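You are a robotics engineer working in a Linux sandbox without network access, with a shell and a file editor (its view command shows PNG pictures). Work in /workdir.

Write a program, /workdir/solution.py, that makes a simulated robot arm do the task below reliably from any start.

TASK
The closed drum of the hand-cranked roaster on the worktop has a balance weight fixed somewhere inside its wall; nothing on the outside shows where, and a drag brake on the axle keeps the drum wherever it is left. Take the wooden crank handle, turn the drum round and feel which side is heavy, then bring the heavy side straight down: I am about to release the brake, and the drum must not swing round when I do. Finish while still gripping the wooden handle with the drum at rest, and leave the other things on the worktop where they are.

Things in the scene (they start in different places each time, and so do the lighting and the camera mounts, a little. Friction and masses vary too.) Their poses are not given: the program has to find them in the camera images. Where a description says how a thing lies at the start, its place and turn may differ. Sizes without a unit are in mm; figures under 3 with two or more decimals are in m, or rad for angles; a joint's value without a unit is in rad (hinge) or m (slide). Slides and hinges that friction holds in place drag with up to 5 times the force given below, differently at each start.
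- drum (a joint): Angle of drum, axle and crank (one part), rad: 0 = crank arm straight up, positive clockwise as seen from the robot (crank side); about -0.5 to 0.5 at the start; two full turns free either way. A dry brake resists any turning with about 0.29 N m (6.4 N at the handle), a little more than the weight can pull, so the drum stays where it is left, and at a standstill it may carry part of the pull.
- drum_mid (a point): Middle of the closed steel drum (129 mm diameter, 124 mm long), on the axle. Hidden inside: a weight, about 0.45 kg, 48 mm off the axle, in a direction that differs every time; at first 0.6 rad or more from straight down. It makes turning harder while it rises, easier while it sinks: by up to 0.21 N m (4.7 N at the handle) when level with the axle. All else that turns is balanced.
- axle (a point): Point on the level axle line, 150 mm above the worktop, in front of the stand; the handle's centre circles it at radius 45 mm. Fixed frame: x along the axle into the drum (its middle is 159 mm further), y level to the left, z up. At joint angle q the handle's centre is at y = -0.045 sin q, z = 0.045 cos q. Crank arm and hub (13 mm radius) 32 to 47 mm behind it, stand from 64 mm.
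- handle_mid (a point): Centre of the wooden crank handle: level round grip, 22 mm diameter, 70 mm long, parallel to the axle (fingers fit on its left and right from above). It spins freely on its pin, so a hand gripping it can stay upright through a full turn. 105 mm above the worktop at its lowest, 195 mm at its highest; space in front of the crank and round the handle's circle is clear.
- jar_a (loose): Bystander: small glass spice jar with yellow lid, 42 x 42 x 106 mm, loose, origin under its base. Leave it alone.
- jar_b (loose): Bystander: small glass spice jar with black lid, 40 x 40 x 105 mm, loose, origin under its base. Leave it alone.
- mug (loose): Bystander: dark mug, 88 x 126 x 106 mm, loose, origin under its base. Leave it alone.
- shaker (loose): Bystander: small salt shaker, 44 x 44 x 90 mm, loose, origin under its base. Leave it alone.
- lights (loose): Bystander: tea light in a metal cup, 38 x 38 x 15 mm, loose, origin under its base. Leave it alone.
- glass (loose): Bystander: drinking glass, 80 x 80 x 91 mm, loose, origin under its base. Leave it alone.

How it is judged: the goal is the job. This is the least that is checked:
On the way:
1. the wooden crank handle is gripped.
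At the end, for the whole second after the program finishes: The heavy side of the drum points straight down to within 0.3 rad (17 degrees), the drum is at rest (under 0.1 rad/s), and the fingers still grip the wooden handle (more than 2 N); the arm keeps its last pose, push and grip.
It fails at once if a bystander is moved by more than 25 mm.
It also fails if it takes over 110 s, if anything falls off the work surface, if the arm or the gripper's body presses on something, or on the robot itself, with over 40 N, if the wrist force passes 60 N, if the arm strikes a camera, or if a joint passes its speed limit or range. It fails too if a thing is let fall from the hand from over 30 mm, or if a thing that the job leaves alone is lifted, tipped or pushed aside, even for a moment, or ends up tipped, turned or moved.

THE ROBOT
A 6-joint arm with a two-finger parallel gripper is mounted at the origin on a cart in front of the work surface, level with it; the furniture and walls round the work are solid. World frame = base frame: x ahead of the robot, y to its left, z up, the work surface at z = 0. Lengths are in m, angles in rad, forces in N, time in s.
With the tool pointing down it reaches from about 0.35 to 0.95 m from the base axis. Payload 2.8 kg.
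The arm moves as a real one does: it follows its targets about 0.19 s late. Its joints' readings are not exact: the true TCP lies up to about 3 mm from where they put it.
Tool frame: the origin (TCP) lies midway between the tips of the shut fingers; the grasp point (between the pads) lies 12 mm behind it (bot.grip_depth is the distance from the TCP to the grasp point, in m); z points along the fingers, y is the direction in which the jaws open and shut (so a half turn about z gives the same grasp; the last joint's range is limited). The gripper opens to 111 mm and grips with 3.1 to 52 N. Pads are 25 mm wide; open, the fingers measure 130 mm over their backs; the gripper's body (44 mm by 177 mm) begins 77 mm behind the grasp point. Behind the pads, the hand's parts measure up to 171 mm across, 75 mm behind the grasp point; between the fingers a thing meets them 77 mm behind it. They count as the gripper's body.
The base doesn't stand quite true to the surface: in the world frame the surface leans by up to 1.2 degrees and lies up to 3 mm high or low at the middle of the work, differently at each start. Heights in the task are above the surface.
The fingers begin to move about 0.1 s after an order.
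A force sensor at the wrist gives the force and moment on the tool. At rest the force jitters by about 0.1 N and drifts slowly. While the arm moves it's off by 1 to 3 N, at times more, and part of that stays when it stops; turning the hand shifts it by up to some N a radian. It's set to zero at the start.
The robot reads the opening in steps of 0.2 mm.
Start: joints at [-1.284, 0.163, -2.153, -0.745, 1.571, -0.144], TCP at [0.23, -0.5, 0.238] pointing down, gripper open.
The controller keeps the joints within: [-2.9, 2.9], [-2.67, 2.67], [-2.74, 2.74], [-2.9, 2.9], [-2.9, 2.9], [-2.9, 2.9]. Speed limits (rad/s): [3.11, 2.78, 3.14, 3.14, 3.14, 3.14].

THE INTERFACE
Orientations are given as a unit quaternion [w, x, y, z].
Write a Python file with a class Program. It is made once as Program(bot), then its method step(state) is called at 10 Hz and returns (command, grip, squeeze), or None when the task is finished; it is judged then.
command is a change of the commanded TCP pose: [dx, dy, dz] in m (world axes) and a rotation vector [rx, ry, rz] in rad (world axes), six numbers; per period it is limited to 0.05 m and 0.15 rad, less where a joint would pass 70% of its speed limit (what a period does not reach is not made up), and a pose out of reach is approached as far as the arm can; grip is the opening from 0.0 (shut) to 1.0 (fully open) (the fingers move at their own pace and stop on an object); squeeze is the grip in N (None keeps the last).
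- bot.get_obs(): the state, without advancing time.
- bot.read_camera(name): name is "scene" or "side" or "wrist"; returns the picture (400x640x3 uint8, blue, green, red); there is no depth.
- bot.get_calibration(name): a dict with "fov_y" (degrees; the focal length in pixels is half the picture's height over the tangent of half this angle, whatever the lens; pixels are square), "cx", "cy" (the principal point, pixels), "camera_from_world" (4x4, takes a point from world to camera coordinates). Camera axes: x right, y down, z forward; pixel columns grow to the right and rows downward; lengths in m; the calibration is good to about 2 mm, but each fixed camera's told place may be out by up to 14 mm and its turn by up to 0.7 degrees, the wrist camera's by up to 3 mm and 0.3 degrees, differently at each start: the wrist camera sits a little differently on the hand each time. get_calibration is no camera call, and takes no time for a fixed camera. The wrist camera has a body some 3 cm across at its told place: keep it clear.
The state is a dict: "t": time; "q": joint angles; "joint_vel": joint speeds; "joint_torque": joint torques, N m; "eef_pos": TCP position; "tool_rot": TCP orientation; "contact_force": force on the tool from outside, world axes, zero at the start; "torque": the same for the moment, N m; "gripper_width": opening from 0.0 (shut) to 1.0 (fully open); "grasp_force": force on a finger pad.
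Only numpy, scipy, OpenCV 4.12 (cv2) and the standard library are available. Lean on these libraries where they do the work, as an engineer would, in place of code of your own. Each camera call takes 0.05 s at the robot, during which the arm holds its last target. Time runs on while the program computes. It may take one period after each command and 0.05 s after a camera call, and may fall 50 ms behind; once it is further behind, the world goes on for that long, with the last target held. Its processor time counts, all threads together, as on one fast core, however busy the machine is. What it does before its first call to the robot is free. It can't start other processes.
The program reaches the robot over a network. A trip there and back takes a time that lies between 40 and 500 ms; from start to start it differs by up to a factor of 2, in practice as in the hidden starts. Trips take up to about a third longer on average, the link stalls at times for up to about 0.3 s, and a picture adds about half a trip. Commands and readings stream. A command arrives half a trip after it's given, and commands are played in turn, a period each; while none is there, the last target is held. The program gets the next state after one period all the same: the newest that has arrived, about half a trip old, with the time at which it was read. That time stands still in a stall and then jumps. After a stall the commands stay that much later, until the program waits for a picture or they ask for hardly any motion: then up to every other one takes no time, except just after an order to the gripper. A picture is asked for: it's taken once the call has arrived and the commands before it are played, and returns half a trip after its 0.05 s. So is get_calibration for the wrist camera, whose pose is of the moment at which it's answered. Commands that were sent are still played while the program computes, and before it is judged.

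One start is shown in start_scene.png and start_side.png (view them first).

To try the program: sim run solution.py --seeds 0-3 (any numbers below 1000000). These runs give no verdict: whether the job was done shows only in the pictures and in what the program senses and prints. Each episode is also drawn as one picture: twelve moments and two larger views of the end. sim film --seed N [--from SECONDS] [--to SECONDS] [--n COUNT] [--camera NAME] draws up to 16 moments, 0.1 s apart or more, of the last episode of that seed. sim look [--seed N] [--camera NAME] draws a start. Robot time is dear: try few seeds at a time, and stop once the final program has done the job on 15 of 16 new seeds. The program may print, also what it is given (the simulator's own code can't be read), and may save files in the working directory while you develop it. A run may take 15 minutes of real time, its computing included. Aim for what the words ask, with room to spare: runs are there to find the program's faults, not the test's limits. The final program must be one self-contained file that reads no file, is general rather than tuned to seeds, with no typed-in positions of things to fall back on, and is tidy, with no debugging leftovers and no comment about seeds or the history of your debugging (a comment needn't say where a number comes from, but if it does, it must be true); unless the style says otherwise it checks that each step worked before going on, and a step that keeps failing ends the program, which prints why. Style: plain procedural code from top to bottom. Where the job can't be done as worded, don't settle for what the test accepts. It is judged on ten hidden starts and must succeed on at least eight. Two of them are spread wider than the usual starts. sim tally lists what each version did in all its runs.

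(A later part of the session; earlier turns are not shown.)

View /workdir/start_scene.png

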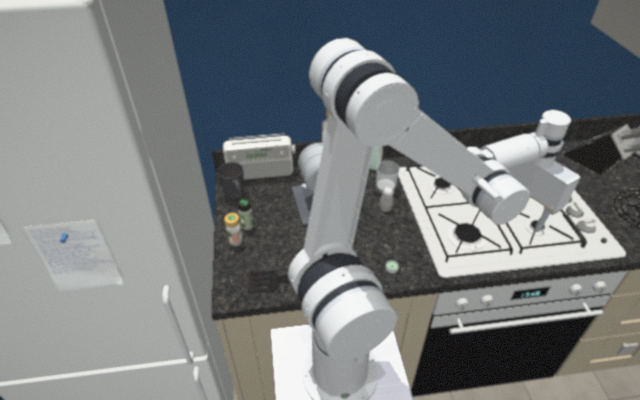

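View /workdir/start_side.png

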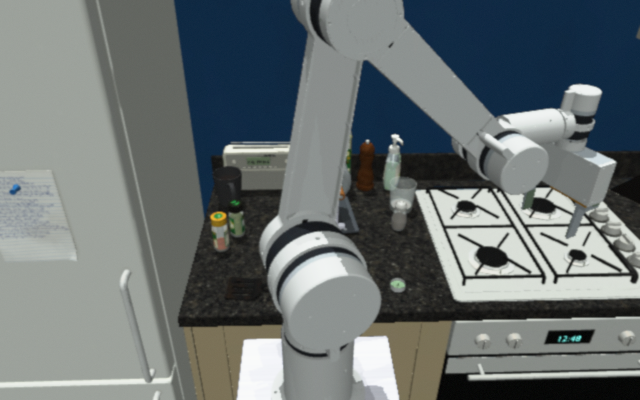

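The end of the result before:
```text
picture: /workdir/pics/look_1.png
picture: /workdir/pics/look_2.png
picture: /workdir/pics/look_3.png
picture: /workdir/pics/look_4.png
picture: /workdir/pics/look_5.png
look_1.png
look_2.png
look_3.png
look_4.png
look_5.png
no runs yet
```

```bash
cd /workdir; python3 -c "
import cv2,numpy as np
im=[cv2.imread(f'pics/look_{i}.png') for i in range(1,6)]
print([i.shape for i in im])
cv2.imwrite('m.png',np.vstack(im[:4]) if im[0].shape[1]>700 else np.vstack([np.hstack(im[:2]),np.hstack(im[2:4])]))"
```

View /workdir/m.png

View /workdir/pics/look_5.png

```text
[(400, 640, 3), (400, 640, 3), (400, 640, 3), (400, 640, 3), (400, 640, 3)]
```

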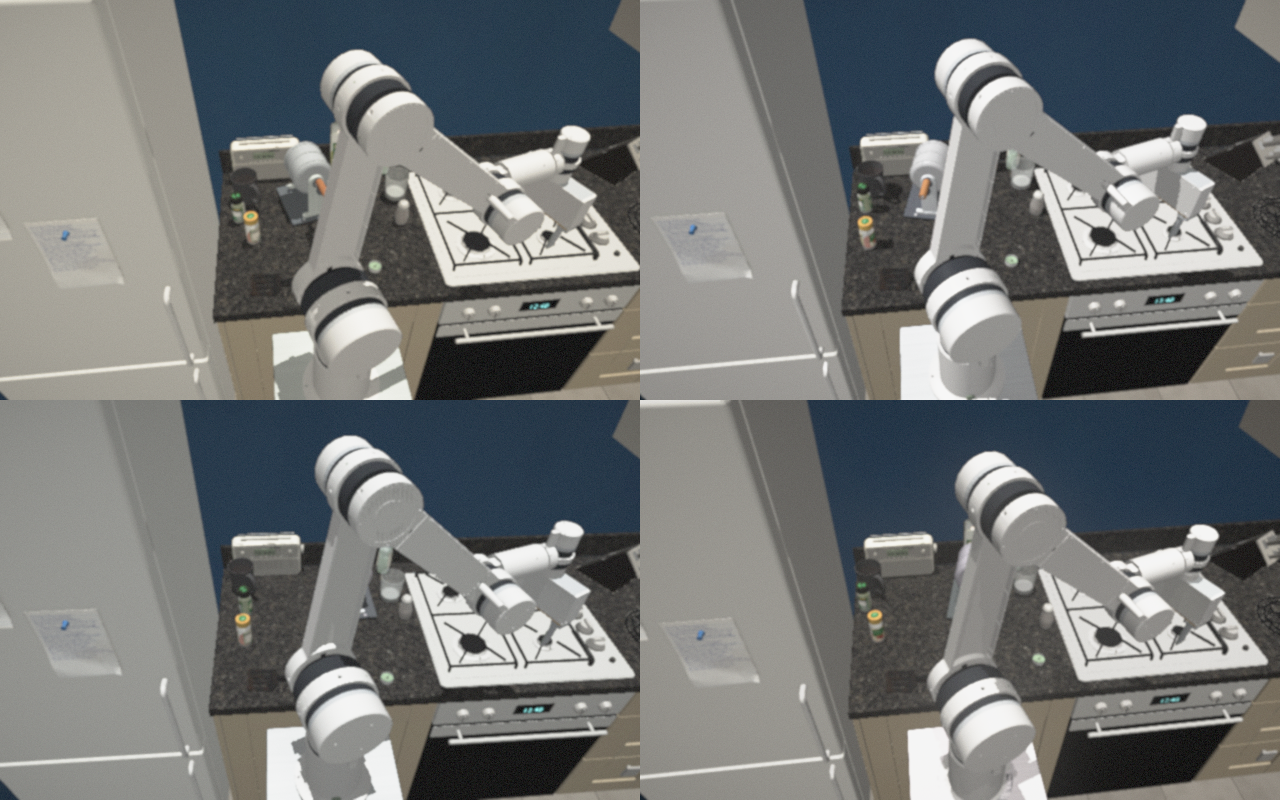

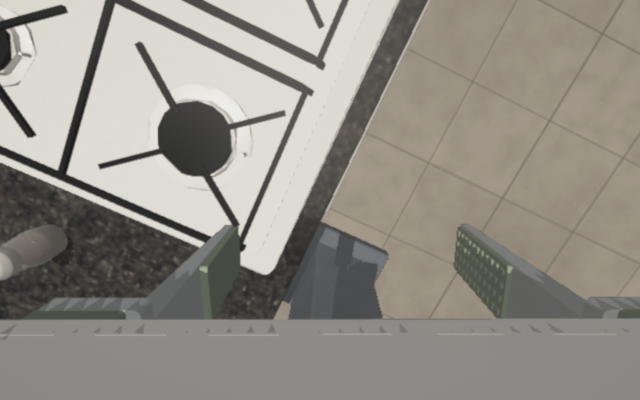

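```bash
cd /workdir; cat > p0.py <<'E'
import numpy as np
from scipy.spatial.transform import Rotation as R
np.set_printoptions(precision=4,suppress=True)
class Program:
    def __init__(s,bot): s.bot=bot
    def step(s,st):
        print(st, s.bot.grip_depth)
        Rt=R.from_quat(np.roll(st['tool_rot'],-1)).as_matrix(); print(Rt)
        for n in ['scene','side','wrist']:
            c=s.bot.get_calibration(n); print(n,c); T=np.linalg.inv(c['camera_from_world']); print(T)
        print(Rt.T@T[:3,:3], Rt.T@(T[:3,3]-st['eef_pos']))
        print(s.bot.get_obs()['t'])
E
sim run p0.py --seeds 1
```

```text
seed 1: ran (1.57 s)
  peaks (forces smoothed over 0.04 s; joint_speed as a share of its limit): {'wrist_N': 0.01, 'joint_speed': 0.0}
  printed:
    {'t': 0.0, 'q': array([-1.2844,  0.1631, -2.1538, -0.7445,  1.5708, -0.1444]), 'joint_vel': array([-0.0007,  0.0006, -0.003 , -0.0006,  0.0033,  0.0025]), 'joint_torque': array([  0.4712, -22.7563,  16.6821,  -4.3688,   0.0222,   0.0038]), 'eef_pos': array([ 0.2295, -0.4993,  0.2378]), 'tool_rot': array([-0.0005,  0.8419, -0.5396, -0.0006]), 'contact_force': array([0., 0., 0.]), 'torque': array([0.0138, 0.0092, 0.0052]), 'grasp_force': 0.0, 'gripper_width': 0.9998377793799567} 0.0115
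    [[ 0.4176 -0.9086 -0.0004]
     [-0.9086 -0.4176  0.0015]
     [-0.0016 -0.0002 -1.    ]]
    scene {'fov_y': 46.178771069040856, 'cx': 316.9871867872351, 'cy': 201.0617588345069, 'camera_from_world': array([[-0.0996, -0.995 , -0.0055,  0.061 ],
           [-0.6858,  0.0726, -0.7241,  0.441 ],
           [ 0.7209, -0.0683, -0.6897,  1.1217],
           [ 0.    ,  0.    ,  0.    ,  1.    ]])}
    [[-0.0996 -0.6858  0.7209 -0.5001]
     [-0.995   0.0726 -0.0683  0.1053]
     [-0.0055 -0.7241 -0.6897  1.0932]
     [ 0.      0.      0.      1.    ]]
    side {'fov_y': 42.95631233633185, 'cx': 320.2696043360077, 'cy': 195.58161323129485, 'camera_from_world': array([[-0.0511, -0.9987, -0.0035, -0.012 ],
           [-0.5808,  0.0325, -0.8134,  0.371 ],
           [ 0.8124, -0.0395, -0.5817,  1.0055],
           [ 0.    ,  0.    ,  0.    ,  1.    ]])}
    [[-0.0511 -0.5808  0.8124 -0.602 ]
     [-0.9987  0.0325 -0.0395  0.0157]
     [-0.0035 -0.8134 -0.5817  0.8866]
     [ 0.      0.      0.      1.    ]]
    wrist {'fov_y': 61.916098117819786, 'cx': 323.069020117409, 'cy': 195.17572735786948, 'camera_from_world': array([[-0.9084, -0.4181, -0.0006,  0.0153],
           [-0.4066,  0.883 ,  0.2344,  0.5047],
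           [-0.0975,  0.2132, -0.9721,  0.5324],
           [ 0.    ,  0.    ,  0.    ,  1.    ]])}
    [[-0.9084 -0.4066 -0.0975  0.271 ]
     [-0.4181  0.883   0.2132 -0.5528]
     [-0.0006  0.2344 -0.9721  0.3993]
     [ 0.      0.      0.      1.    ]]
    [[ 0.0006 -0.9725 -0.2328]
     [ 1.      0.0007 -0.0002]
     [ 0.0004 -0.2328  0.9725]] [ 0.0656 -0.0154 -0.1615]
    0.1333
1 run
```

```bash
cd /workdir; mkdir -p d; cat > p1.py <<'E'
import numpy as np, pickle, time, cv2
from scipy.spatial.transform import Rotation as R
def rot(st): return R.from_quat(np.roll(st['tool_rot'],-1))
def down(yaw=0,tilt=0): return R.from_euler('z',yaw)*R.from_euler('y',-tilt)*R.from_euler('x',np.pi)
class Program:
    def __init__(s,bot): s.bot=bot; s.g=s.run(); s.log=[]; s.im=[]; s.tag=''
    def step(s,st):
        s.st=st
        r=next(s.g,None)
        s.log.append(dict(st,cmd=s.p.copy(),tag=s.tag))
        if r is None: pickle.dump((s.log,s.im),open(f'd/p1_{time.time():.0f}_{s.im[0][1]["cx"]:.2f}.pkl','wb'))
        return r
    def go(s,p,r):
        c=np.r_[p-s.p,(r*s.r.inv()).as_rotvec()]; s.p=np.array(p); s.r=r
        return c,1.0,None
    def move(s,p,r,T):
        p0,r0=s.p,s.r; v=(r*r0.inv()).as_rotvec(); n=int(T*10)
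        for i in range(1,n+1):
            u=(1-np.cos(np.pi*i/n))/2
            yield s.go(p0+u*(np.array(p)-p0),R.from_rotvec(u*v)*r0)
    def wait(s,T):
        for i in range(int(T*10)): yield s.go(s.p,s.r)
    def snap(s):
        s.im.append((s.bot.read_camera('wrist'),s.bot.get_calibration('wrist'),s.bot.get_obs()))
    def run(s):
        s.p=s.st['eef_pos'].copy(); s.r=rot(s.st)
        yield from s.move([0.48,-0.05,0.36],down(0,0.25),3.5)
        yield from s.wait(.6); s.snap()
        yield from s.move([0.45,-0.12,0.30],down(0,0.25),1.5)
        yield from s.wait(.6); s.snap()
        yield from s.move([0.48,-0.03,0.30],down(0,0),1.5)
        yield from s.wait(.6); s.snap()
        if not CIRC: return
        c=s.p+[0,0,.045]
        for T,sg in [(6,1),(6,-1),(14,1),(14,-1),(6,1),(6,-1)]:
            s.tag='w'; yield from s.wait(1.5); s.tag='c'
            for i in range(1,T*10+1):
                q=np.pi+sg*2*np.pi*i/(T*10)
                yield s.go(c+.045*np.array([0,-np.sin(q),np.cos(q)]),s.r)
        s.tag='w'; yield from s.wait(2)
CIRC=True
E
sim run p1.py --seeds 1; sed -i 's/CIRC=True/CIRC=False/' p1.py; sim run p1.py --seeds 2-4
cat > v.py <<'E'
import pickle,glob,cv2,numpy as np
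rows=[np.hstack([i[0] for i in pickle.load(open(f,'rb'))[1]]) for f in sorted(glob.glob('d/p1*'))]
cv2.imwrite('m.png',np.vstack(rows))
E
python3 v.py; python3 -c "import matplotlib; print('mpl')"
```

View /workdir/m.png

```text
seed 1: ran (74.92 s)
  peaks (forces smoothed over 0.04 s; joint_speed as a share of its limit): {'wrist_N': 0.66, 'joint_speed': 0.16}
seed 1 drawn, picture: /workdir/pics/film_2_1.png
1 run
seed 2: ran (12.05 s)
  peaks (forces smoothed over 0.04 s; joint_speed as a share of its limit): {'wrist_N': 0.65, 'joint_speed': 0.16}
seed 3: ran (13.03 s)
  peaks (forces smoothed over 0.04 s; joint_speed as a share of its limit): {'wrist_N': 0.67, 'joint_speed': 0.16}
seed 4: ran (13.49 s)
  peaks (forces smoothed over 0.04 s; joint_speed as a share of its limit): {'wrist_N': 0.66, 'joint_speed': 0.16}
seed 2 drawn, picture: /workdir/pics/film_5_2.png
seed 3 drawn, picture: /workdir/pics/film_5_3.png
seed 4 drawn, picture: /workdir/pics/film_5_4.png
3 run
Traceback (most recent call last):
  File "<string>", line 1, in <module>
    import matplotlib; print('mpl')
    ^^^^^^^^^^^^^^^^^
ModuleNotFoundError: No module named 'matplotlib'
```

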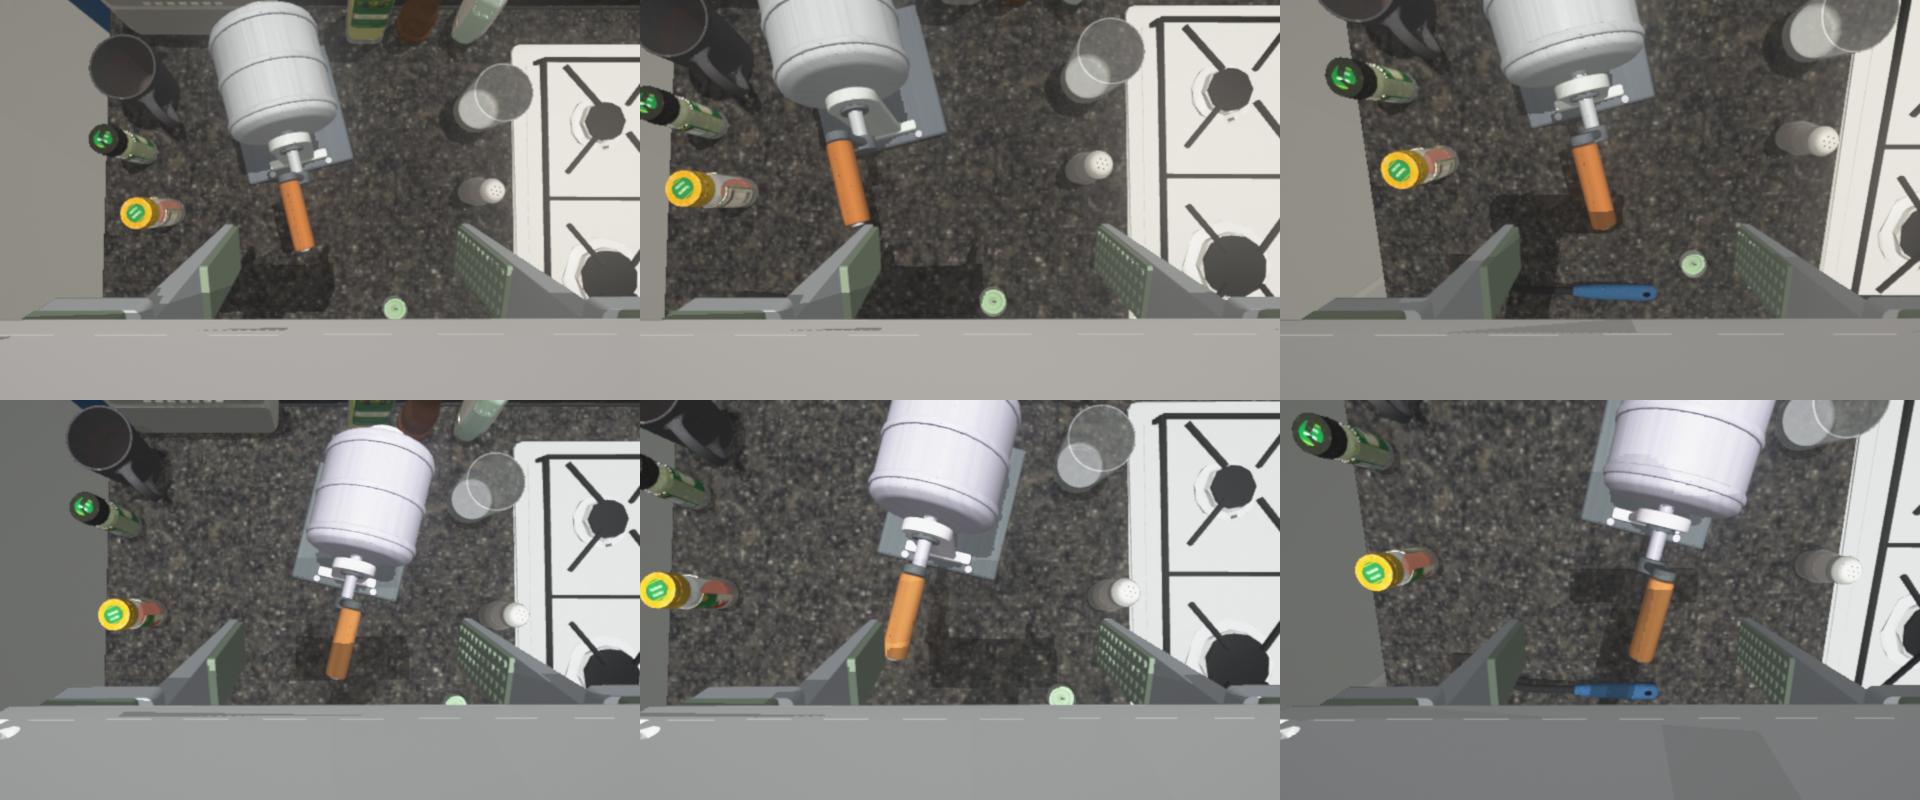

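```bash
cd /workdir; ls -la d; cat > pl.py <<'E'
import cv2,numpy as np
COL=[(0,0,220),(0,150,0),(220,0,0),(0,160,220),(200,0,200),(150,150,0),(0,0,0)]
def plot(panels,fn='m.png',W=1500,H=230):
    out=[]
    for title,x,Y in panels:
        Y=np.array(Y,float).reshape(len(x),-1); x=np.array(x); im=np.full((H,W,3),255,np.uint8)
        lo,hi=np.nanmin(Y),np.nanmax(Y)+1e-9
        fx=lambda v:60+(v-x.min())/(np.ptp(x))*(W-70); fy=lambda v:H-20-(v-lo)/(hi-lo)*(H-35)
        for v in np.linspace(lo,hi,5): cv2.line(im,(60,int(fy(v))),(W,int(fy(v))),(225,)*3); cv2.putText(im,f'{v:.3g}',(0,int(fy(v))+4),0,.4,(0,0,0))
        for v in np.linspace(x.min(),x.max(),16): cv2.line(im,(int(fx(v)),0),(int(fx(v)),H-20),(225,)*3); cv2.putText(im,f'{v:.1f}',(int(fx(v))-15,H-5),0,.4,(0,0,0))
        for k in range(Y.shape[1]): cv2.polylines(im,[np.c_[fx(x),fy(Y[:,k])].astype(np.int32)],False,COL[k%7],1,cv2.LINE_AA)
        cv2.putText(im,title,(70,12),0,.5,(0,0,0)); out.append(im)
    cv2.imwrite(fn,np.vstack(out))
E
cat > a.py <<'E'
import pickle,glob,numpy as np
from pl import plot
for f in sorted(glob.glob('d/p1*'))[::-1]:
    L,I=pickle.load(open(f,'rb')); print(I[0][1]['cx'],I[0][1]['fov_y'])
g=lambda k:np.array([l[k] for l in L]); t=g('t')
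print(np.round(np.diff(t)[:130],2))
jt=g('joint_torque')
plot([('F',t,g('contact_force')),('M',t,g('torque')),('p',t[90:],g('eef_pos')[90:]-g('eef_pos')[90]),('err',t[90:],(g('eef_pos')-g('cmd'))[90:]),('jt',t[90:],jt[90:]-jt[90])])
E
python3 a.py
```

View /workdir/m.png

```text
total 4960
drwxr-xr-x 2 agent agent    4096 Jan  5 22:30 .
drwxr-xr-x 4 agent agent    4096 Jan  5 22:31 ..
-rw-r--r-- 1 agent agent 2714809 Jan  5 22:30 p1_1799188247_323.07.pkl
-rw-r--r-- 1 agent agent 2354394 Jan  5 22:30 p1_1799188257_323.07.pkl
323.069020117409 61.916098117819786
323.069020117409 61.916098117819786
[0.   0.08 0.09 0.09 0.1  0.12 0.09 0.1  0.1  0.11 0.1  0.09 0.11 0.09
 0.11 0.1  0.1  0.09 0.1  0.11 0.09 0.1  0.1  0.11 0.1  0.1  0.1  0.1
 0.1  0.1  0.1  0.09 0.11 0.09 0.11 0.1  0.1  0.09 0.1  0.11 0.09 0.82
 0.12 0.1  0.1  0.1  0.1  0.09 0.11 0.09 0.1  0.11 0.1  0.09 0.11 0.09
 0.11 0.08 0.12 0.08 0.12 0.08 0.85 0.09 0.1  0.1  0.1  0.11 0.09 0.11
 0.09 0.1  0.1  0.1  0.11 0.1  0.1  0.1  0.1  0.09 0.1  0.1  0.11 0.8
 0.1  0.11 0.1  0.1  0.1  0.08 0.11 0.11 0.1  0.1  0.1  0.1  0.1  0.1
 0.09 0.11 0.09 0.1  0.1  0.11 0.1  0.1  0.1  0.1  0.1  0.1  0.1  0.09
 0.11 0.1  0.1  0.1  0.09 0.11 0.09 0.11 0.1  0.1  0.1  0.09 0.11 0.1
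 0.1  0.09 0.1  0.11]
```

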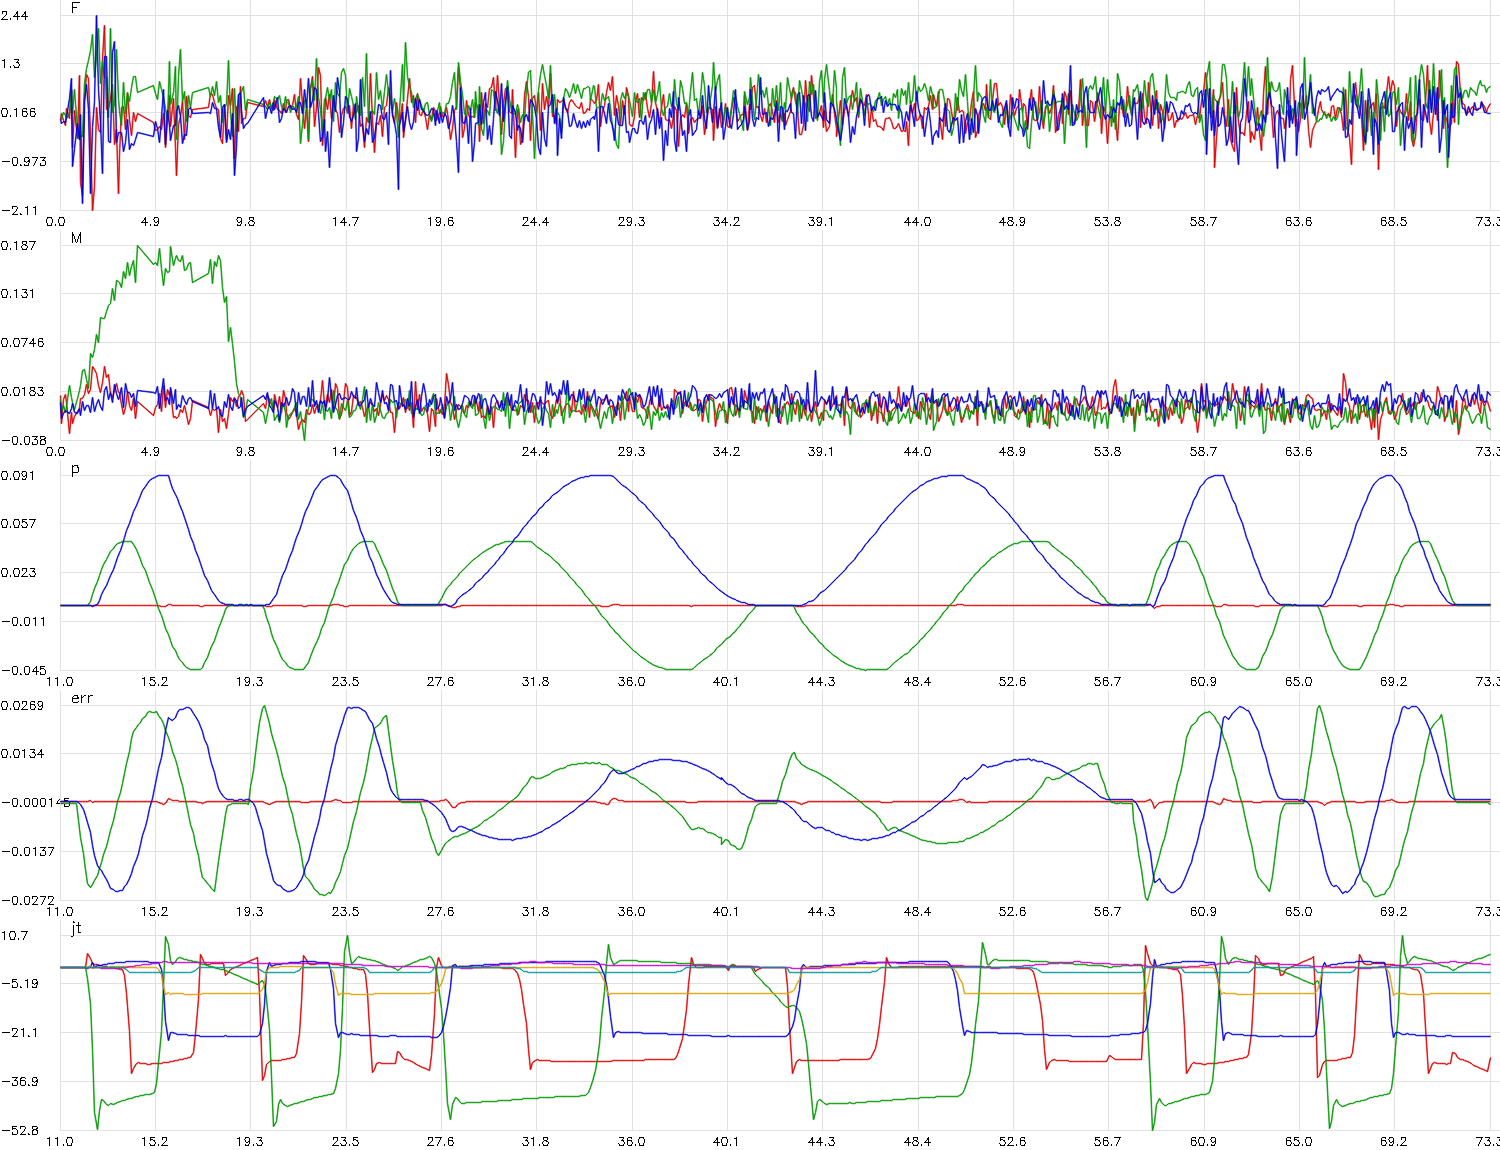

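```bash
cd /workdir; cat > a.py <<'E'
import pickle,glob,numpy as np,cv2
from scipy.spatial.transform import Rotation as R
np.set_printoptions(precision=4,suppress=True)
for f in sorted(glob.glob('d/p1*')):
    L,I=pickle.load(open(f,'rb'))
    for im,c,st in I:
        T=np.linalg.inv(c['camera_from_world']);Rt=R.from_quat(np.roll(st['tool_rot'],-1)).as_matrix()
        print(Rt.T@(T[:3,3]-st['eef_pos']),R.from_matrix(Rt.T@T[:3,:3]).as_rotvec())
        h=cv2.cvtColor(im,cv2.COLOR_BGR2HSV); m=cv2.inRange(h,(6,110,50),(19,255,255))
        m=cv2.morphologyEx(m,cv2.MORPH_OPEN,np.ones((3,3)))
        n,l,s,ce=cv2.connectedComponentsWithStats(m)
        for k in range(1,n):
            if s[k,4]>150:
                d=T[:3,:3]@[(ce[k,0]-c['cx'])/333.4,(ce[k,1]-c['cy'])/333.4,1]
                print('   ',s[k],np.percentile(h[l==k],[5,50,95],axis=0).T.tolist(),T[:3,3]+d*(.193-T[2,3])/d[2])
E
python3 a.py
python3 - <<'E'
s=open('/workdir/p1.py').read()
s=s[:s.index("        yield from s.move([0.48,-0.05")].replace("p1_{time.time():.0f}_{s.im[0][1][\"cx\"]:.2f}","p2_{s.p[0]:.4f}")
s+='''        yield from s.move([0.48,0,0.38],down(0,0.235),3)
        yield from s.wait(.3); s.snap()
        im,c,_=s.im[0]; T=np.linalg.inv(c['camera_from_world'])
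        m=cv2.inRange(cv2.cvtColor(im,cv2.COLOR_BGR2HSV),(6,110,50),(19,255,255))
        m=cv2.morphologyEx(m,cv2.MORPH_OPEN,np.ones((3,3)))
        best=[]
        for k in cv2.findContours(m,0,1)[0]:
            k=k[:,0]; d=np.c_[(k-[c['cx'],c['cy']])/333.4,np.ones(len(k))]@T[:3,:3].T
            P=T[:3,3]+d*((.193-T[2,3])/d[:,2:])
            ce,(a,b),an=cv2.minAreaRect((P[:,:2]*1000).astype('f'))
            if a<b:a,b,an=b,a,an+90
            best.append((abs(a-70)+3*abs(b-22),ce,(an+90)%180-90,a,b))
        best.sort(); print(best[:2]); _,ce,an,_,_=best[0]; yaw=np.radians(an)
        for y in (.04,-.04,0):
            yield from s.move(np.r_[np.array(ce)/1000,0]+R.from_euler('z',yaw).apply([-.01,y,.27]),down(yaw,.235),1.2)
            yield from s.wait(.4); s.snap()
'''
open('/workdir/p2.py','w').write(s)
E
sim run p2.py --seeds 5-9; sed -i 's/p1\*/p2*/' v.py; python3 v.py
```

View /workdir/m.png

```text
[ 0.0657 -0.0154 -0.1616] [-0.1841 -0.1846  1.5622]
    [ 396    0   42   42 1248] [[12.0, 13.0, 14.0], [112.0, 119.0, 128.0], [59.0, 63.0, 73.0]] [ 0.6897 -0.1302  0.193 ]
    [ 280  180   35   71 1479] [[12.0, 13.0, 13.0], [135.0, 164.0, 168.0], [122.0, 196.0, 216.0]] [ 0.4888 -0.0078  0.193 ]
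[ 0.0656 -0.0154 -0.1615] [-0.1843 -0.1847  1.5622]
    [ 186  140   44   86 2291] [[13.0, 13.0, 14.0], [137.5, 166.0, 168.0], [119.0, 198.0, 218.0]] [ 0.4892 -0.0076  0.193 ]
[ 0.0656 -0.0154 -0.1616] [-0.1841 -0.1846  1.5622]
    [ 292  143   44   87 2238] [[12.0, 13.0, 13.0], [135.0, 162.0, 167.0], [109.0, 190.0, 215.0]] [ 0.4894 -0.0076  0.193 ]
[ 0.0656 -0.0154 -0.1615] [-0.1842 -0.1847  1.5622]
    [141 203  19  12 180] [[6.0, 6.0, 7.0], [112.0, 121.0, 125.0], [131.0, 137.0, 147.14999999999995]] [0.4953 0.1423 0.193 ]
    [ 326  208   35   71 1479] [[13.0, 14.0, 15.0], [126.0, 148.0, 154.0], [115.0, 150.0, 228.0]] [ 0.4604 -0.0549  0.193 ]
[ 0.0656 -0.0154 -0.1615] [-0.1842 -0.1847  1.5623]
    [ 244  174   41   86 2161] [[13.0, 15.0, 16.0], [135.0, 152.0, 155.0], [133.0, 221.0, 233.0]] [ 0.4607 -0.0545  0.193 ]
    [ 62 181  25  12 223] [[6.0, 6.0, 7.0], [114.1, 122.0, 125.0], [127.0, 136.0, 139.0]] [0.4847 0.1042 0.193 ]
[ 0.0656 -0.0154 -0.1615] [-0.1842 -0.1847  1.5622]
    [125 152  25  18 303] [[6.0, 7.0, 7.0], [112.1, 119.0, 125.0], [130.1, 138.0, 144.0]] [0.5107 0.1359 0.193 ]
    [ 349  178   45   84 2111] [[13.0, 14.0, 15.0], [130.0, 150.0, 154.0], [109.5, 166.0, 222.5]] [ 0.4603 -0.055   0.193 ]
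seed 5: ran (13.73 s)
  peaks (forces smoothed over 0.04 s; joint_speed as a share of its limit): {'wrist_N': 0.88, 'joint_speed': 0.21}
  printed:
    [(3.269428253173828, (442.0778503417969, 0.8445672988891602), -7.32806396484375, 71.0931625366211, 21.274578094482422), (69.43976211547852, (696.5726318359375, -118.35244750976562), -32.44498062133789, 46.1926383972168, 37.21080017089844)]
seed 6: ran (14.12 s)
  peaks (forces smoothed over 0.04 s; joint_speed as a share of its limit): {'wrist_N': 0.86, 'joint_speed': 0.21}
  printed:
    [(2.007068634033203, (453.240966796875, -44.28383255004883), -4.3748931884765625, 71.69021606445312, 22.10561752319336), (61.446441650390625, (699.8331298828125, -119.82798767089844), -26.546897888183594, 57.074310302734375, 38.173583984375)]
seed 7: ran (13.28 s)
  peaks (forces smoothed over 0.04 s; joint_speed as a share of its limit): {'wrist_N': 0.86, 'joint_speed': 0.21}
  printed:
    [(2.964559555053711, (424.9786071777344, 5.837047576904297), -8.504531860351562, 72.30260467529297, 21.779348373413086), (65.69979095458984, (697.3311157226562, -118.62028503417969), -31.977771759033203, 50.67268753051758, 37.45749282836914)]
seed 8: ran (14.12 s)
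  peaks (forces smoothed over 0.04 s; joint_speed as a share of its limit): {'wrist_N': 1.0, 'joint_speed': 0.21}
  printed:
    [(2.3266849517822266, (446.3564758300781, 8.92719841003418), 8.650022506713867, 71.63384246826172, 21.769052505493164), (65.70790481567383, (696.7362060546875, -118.95976257324219), -33.65074920654297, 51.610015869140625, 37.772640228271484)]
seed 9: ran (12.69 s)
  peaks (forces smoothed over 0.04 s; joint_speed as a share of its limit): {'wrist_N': 1.0, 'joint_speed': 0.21}
  printed:
    [(4.755903244018555, (422.3421630859375, -118.61314392089844), 8.623407363891602, 73.04585266113281, 22.570016860961914), (59.576683044433594, (707.8836669921875, -122.96289825439453), 73.51151275634766, 40.97771453857422, 32.18479919433594)]
seed 5 drawn, picture: /workdir/pics/film_10_5.png
seed 6 drawn, picture: /workdir/pics/film_10_6.png
seed 7 drawn, picture: /workdir/pics/film_10_7.png
seed 8 drawn, picture: /workdir/pics/film_10_8.png
seed 9 drawn, picture: /workdir/pics/film_10_9.png
5 run
```

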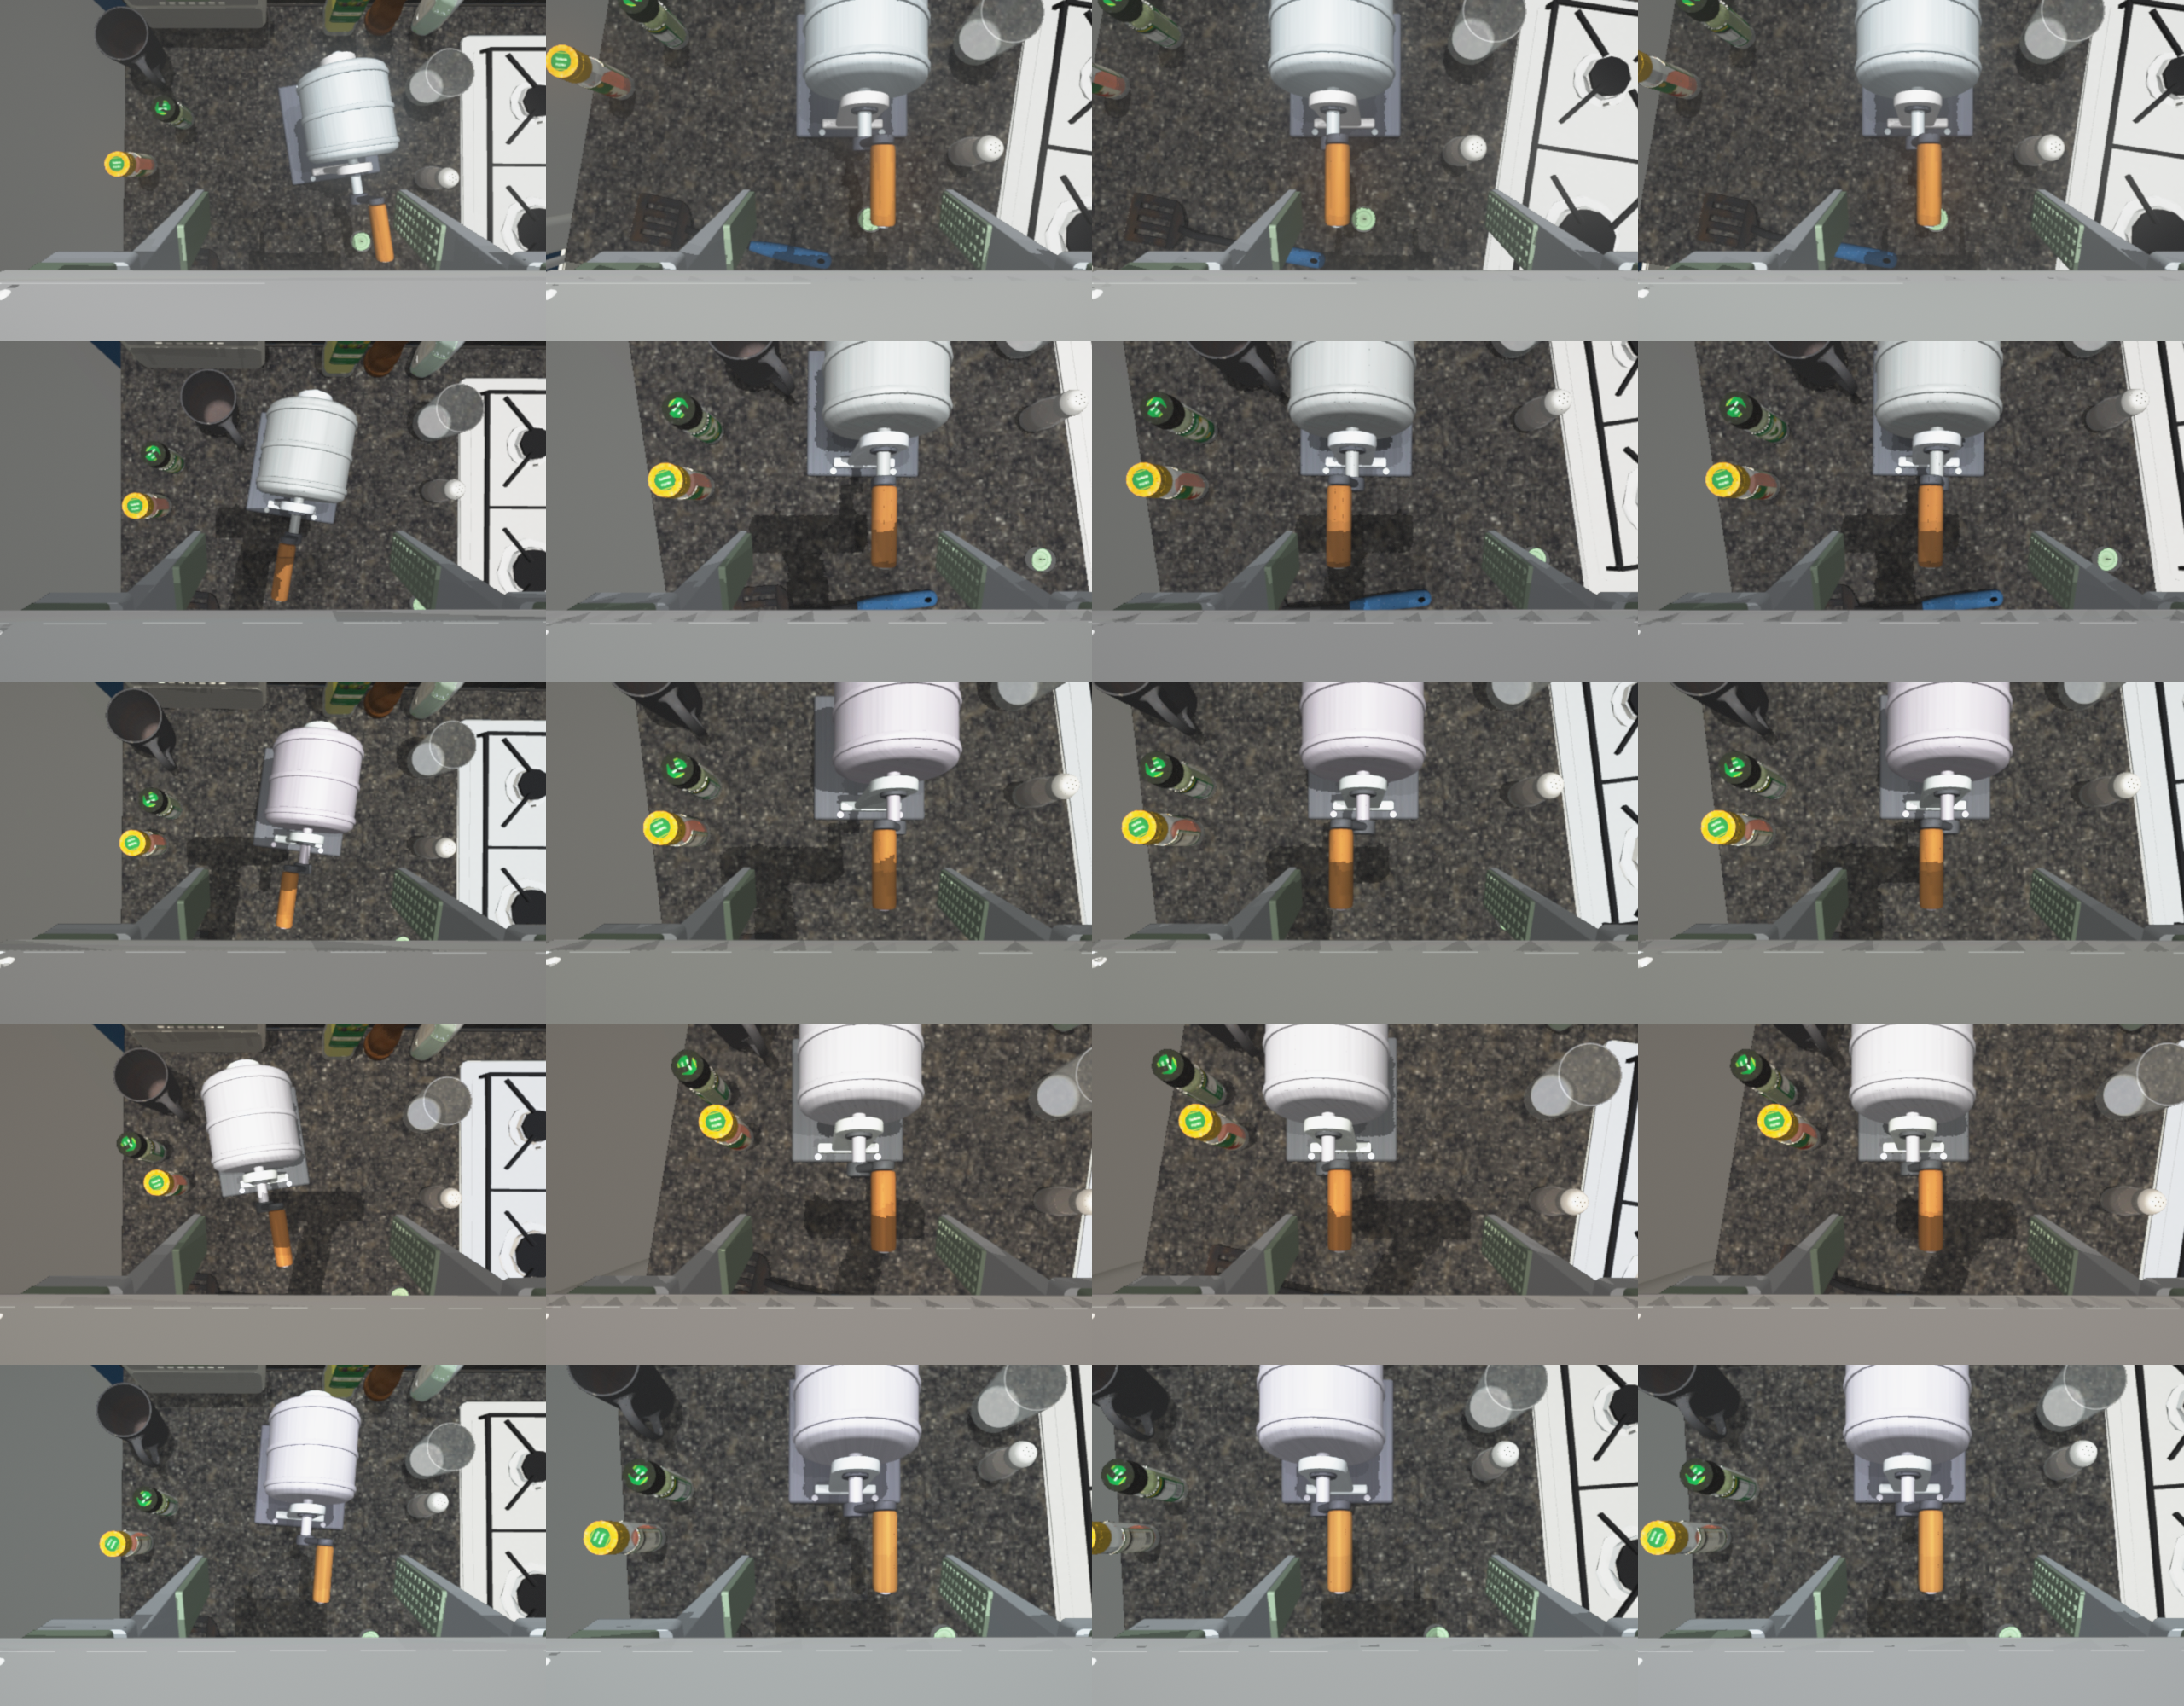

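```bash
cd /workdir; cat > solution.py <<'E'
"""Turn the roaster's drum by its crank, feel the hidden weight, and leave it straight down.

The job is the generator `job`, read from top to bottom; each `yield` is one control period.
"""
from types import SimpleNamespace

import cv2
import numpy as np
from scipy.ndimage import map_coordinates
from scipy.optimize import least_squares
from scipy.spatial.transform import Rotation

PERIOD = 0.1
UP = np.array([0.0, 0.0, 1.0])
FULL_OPENING = 0.111

# The roaster.
AXLE_HEIGHT = 0.150
CRANK_RADIUS = 0.045
HANDLE_RADIUS = 0.011
HANDLE_LENGTH = 0.070
DRUM_RADIUS = 0.0645
DRUM_WALL = np.linspace(0.122, 0.155, 20)   # places along the axle where the wall is straight

# Looking.
SEARCH_POINTS = [(0.41, -0.05, 0.38), (0.53, -0.05, 0.38), (0.41, 0.07, 0.38),
                 (0.41, -0.19, 0.38), (0.35, -0.05, 0.42)]
LOOK_TILT = 0.235                           # hand tilt at which the wrist camera looks down
LOOK_HEIGHT = 0.27

# Turning.
APPROACH_OPENING = 0.055 / FULL_OPENING
SQUEEZE = 45.0
TURN_SPEED = 0.5                            # rad/s
TURN_ACCEL = 0.6                            # rad/s^2
YIELD_RATE = 5e-5                           # m/s per N of force that does not turn the crank
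FORCE_LIMIT = 52.0


class Failure(Exception):
    """A step did not work, so the job cannot go on."""


# ---------------------------------------------------------------- geometry

def hand_down(yaw, tilt=0.0):
    """Tool pointing down with its x axis along `yaw`, fingertips swung forward by `tilt`."""
    return Rotation.from_euler("ZYX", [yaw, -tilt, np.pi])


def level_axes(yaw):
    """Unit vectors along the axle and to its left."""
    return np.array([np.cos(yaw), np.sin(yaw), 0.0]), np.array([-np.sin(yaw), np.cos(yaw), 0.0])


def crank_direction(yaw, angle):
    """Unit vector from the axle to the handle at a crank angle."""
    return np.cos(angle) * UP - np.sin(angle) * level_axes(yaw)[1]


def wrap(angle):
    return (angle + np.pi) % (2 * np.pi) - np.pi


# ---------------------------------------------------------------- vision

def take_view(bot):
    image = bot.read_camera("wrist")
    calibration = bot.get_calibration("wrist")
    pose = np.linalg.inv(calibration["camera_from_world"])
    focal = image.shape[0] / 2 / np.tan(np.radians(calibration["fov_y"]) / 2)
    return SimpleNamespace(image=image, axes=pose[:3, :3], eye=pose[:3, 3], focal=focal,
                           centre=np.array([calibration["cx"], calibration["cy"]]))


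def pixel_rays(view, pixels):
    return np.c_[(pixels - view.centre) / view.focal, np.ones(len(pixels))] @ view.axes.T


def at_height(view, rays, height):
    return view.eye + rays * (height - view.eye[2]) / rays[:, 2:]


def project(view, points):
    local = (points - view.eye) @ view.axes
    return view.centre + view.focal * local[..., :2] / local[..., 2:]


def find_handle(view):
    """The orange blob of the handle's size: its rough pose and outline rays, or None."""
    mask = cv2.inRange(cv2.cvtColor(view.image, cv2.COLOR_BGR2HSV), (8, 105, 55), (20, 255, 255))
    mask = cv2.morphologyEx(mask, cv2.MORPH_OPEN, np.ones((5, 5), np.uint8))
    height = AXLE_HEIGHT + CRANK_RADIUS
    best, best_misfit = None, 0.25
    for contour in cv2.findContours(mask, cv2.RETR_EXTERNAL, cv2.CHAIN_APPROX_NONE)[0]:
        rays = pixel_rays(view, contour[:, 0])
        outline = at_height(view, rays, height)[:, :2]
        middle, (length, width), degrees = cv2.minAreaRect(outline.astype(np.float32))
        if length < width:
            length, width, degrees = width, length, degrees + 90
        misfit = max(abs(length / HANDLE_LENGTH - 1), abs(width / (2 * HANDLE_RADIUS) - 1))
        if misfit < best_misfit:
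            best_misfit = misfit
            best = SimpleNamespace(view=view, rays=rays, middle=np.r_[middle, height],
                                   yaw=np.radians((degrees + 90) % 180 - 90))
    return best


def fit_handle(sightings):
    """Middle and yaw of the level cylinder that the outline rays graze, and the rms misfit."""
    guess = np.mean([s.middle for s in sightings], axis=0)
    yaw = np.mean([s.yaw for s in sightings])
    along, left = level_axes(yaw)
    eyes, rays = [], []
    for s in sightings:
        on_flank = np.abs((at_height(s.view, s.rays, guess[2]) - guess) @ along) < 0.42 * HANDLE_LENGTH
        rays.append(s.rays[on_flank])
        eyes.append(np.tile(s.view.eye, (on_flank.sum(), 1)))
    eyes, rays = np.vstack(eyes), np.vstack(rays)

    def gaps(x):
        shift, rise, heading, radius = x
        normals = np.cross(rays, level_axes(heading)[0])
        normals /= np.linalg.norm(normals, axis=1, keepdims=True)
        return np.abs(np.sum((guess + shift * left + rise * UP - eyes) * normals, axis=1)) - radius

    fit = least_squares(lambda x: 1000 * gaps(x), [0, 0, yaw, HANDLE_RADIUS], loss="soft_l1", f_scale=0.5)
    middle = guess + fit.x[0] * left + fit.x[1] * UP
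    reaches = [(at_height(s.view, s.rays, middle[2] + HANDLE_RADIUS) - middle) @ along for s in sightings]
    middle += along * np.mean([(r.min() + r.max()) / 2 for r in reaches])
    return middle, fit.x[2], np.sqrt(np.mean(gaps(fit.x) ** 2))


def fit_crank_angle(views, handle, yaw):
    """The crank angle that puts the drum's outline on bright-to-dark edges, and their contrast."""
    along, left = level_axes(yaw)
    angles = np.arange(-0.9, 0.9, 0.008)
    axles = np.array([handle - CRANK_RADIUS * crank_direction(yaw, a) for a in angles])
    radii = DRUM_RADIUS + np.arange(-0.005, 0.004, 0.0005)
    contrasts = []
    for view in views:
        grey = cv2.cvtColor(view.image, cv2.COLOR_BGR2GRAY).astype(np.float32)
        across, above = (view.eye - axles) @ left, (view.eye - axles) @ UP
        for side in (-1, 1):
            bearing = (np.arctan2(across, above)[:, None]
                       + side * np.arccos(radii / np.hypot(across, above)[:, None]))[..., None]
            rim = axles[:, None] + radii[:, None] * (np.sin(bearing) * left + np.cos(bearing) * UP)
            pixels = project(view, rim[:, :, None] + DRUM_WALL[:, None] * along)
            shade = map_coordinates(grey, [pixels[..., 1], pixels[..., 0]], order=1, mode="nearest").mean(axis=2)
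            contrasts.append(shade[:, :-4] - shade[:, 4:])
    score = np.exp(np.mean(np.log(np.maximum(contrasts, 1.0)), axis=0)).max(axis=1)
    return angles[score.argmax()], score.max()
E
cat > a.py <<'E'
import pickle,glob,time
from solution import *
np.set_printoptions(precision=4,suppress=True)
def mk(i): return take_view(SimpleNamespace(read_camera=lambda n:i[0],get_calibration=lambda n:i[1]))
out=[]
for f in sorted(glob.glob('d/p2*')):
    L,I=pickle.load(open(f,'rb')); V=[mk(i) for i in I]; S=[find_handle(v) for v in V]
    for idx in ([1,3],[2,3],[1,2]):
        t=time.time(); h,y,e=fit_handle([S[i] for i in idx]); a,c=fit_crank_angle([V[i] for i in idx],h,y)
        print(h,'%.4f %.5f q %.3f c %.0f axz %.4f'%(y,e,a,c,h[2]-.045*np.cos(a)),round(time.time()-t,2),np.array(fit_crank_angle(V[:1],h,y)))
    v=V[3]; im=cv2.resize(v.image,None,fx=3,fy=3,interpolation=cv2.INTER_CUBIC); al,le=level_axes(y); ax=h-.045*crank_direction(y,a)
    for c0,r,xs in ((h,.011,(-.035,.035)),(ax,.0645,(.115,.159)),(ax,.006,(.05,.064))):
        for x in xs:
            P=project(v,np.array([c0+x*al+r*crank_direction(y,b) for b in np.linspace(-1.57,1.57,30)]))
            cv2.polylines(im,[(P*3+1.5).astype(np.int32)],False,(0,0,255))
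    out.append(im[:850,760:1300]); print()
cv2.imwrite('m.png',np.hstack(out[:4]))
E
python3 a.py
```

View /workdir/m.png

```text
[ 0.4233 -0.1166  0.195 ] 0.1457 0.00025 q 0.220 c 40 axz 0.1511 0.04 [ 0.196  35.3769]
[ 0.4236 -0.1166  0.1948] 0.1465 0.00020 q 0.220 c 41 axz 0.1509 0.03 [ 0.188  35.3305]
[ 0.4233 -0.1166  0.1949] 0.1497 0.00020 q 0.204 c 36 axz 0.1508 0.03 [ 0.18   35.4075]

[0.4266 0.0063 0.1948] -0.1596 0.00025 q -0.196 c 42 axz 0.1506 0.03 [-0.092  44.7224]
[0.4266 0.0062 0.1923] -0.1534 0.00026 q -0.212 c 40 axz 0.1483 0.03 [-0.108 44.738]
[0.4265 0.0061 0.1935] -0.1558 0.00023 q -0.196 c 52 axz 0.1494 0.03 [-0.1    45.2208]

[0.4418 0.0004 0.1885] -0.1274 0.00031 q -0.436 c 45 axz 0.1477 0.03 [-0.436  39.8917]
[0.442  0.0002 0.1854] -0.1282 0.00026 q -0.436 c 54 axz 0.1446 0.03 [-0.436  39.7718]
[0.4417 0.0001 0.1869] -0.1285 0.00031 q -0.436 c 47 axz 0.1461 0.03 [-0.428  39.3489]

[0.4455 0.0089 0.1882] 0.1585 0.00031 q 0.348 c 61 axz 0.1459 0.03 [ 0.356  52.5926]
[0.4459 0.009  0.1893] 0.1516 0.00026 q 0.372 c 70 axz 0.1474 0.03 [ 0.372  52.9743]
[0.4457 0.009  0.1886] 0.1566 0.00027 q 0.356 c 59 axz 0.1464 0.03 [ 0.356  52.3192]

[ 0.4536 -0.0439  0.1961] -0.0773 0.00027 q 0.484 c 55 axz 0.1562 0.03 [ 0.652  50.2021]
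[ 0.4536 -0.0442  0.1901] -0.0772 0.00021 q 0.508 c 51 axz 0.1508 0.03 [ 0.652  50.7275]
[ 0.4534 -0.0445  0.1931] -0.0756 0.00010 q 0.492 c 49 axz 0.1535 0.03 [ 0.66  50.635]
```

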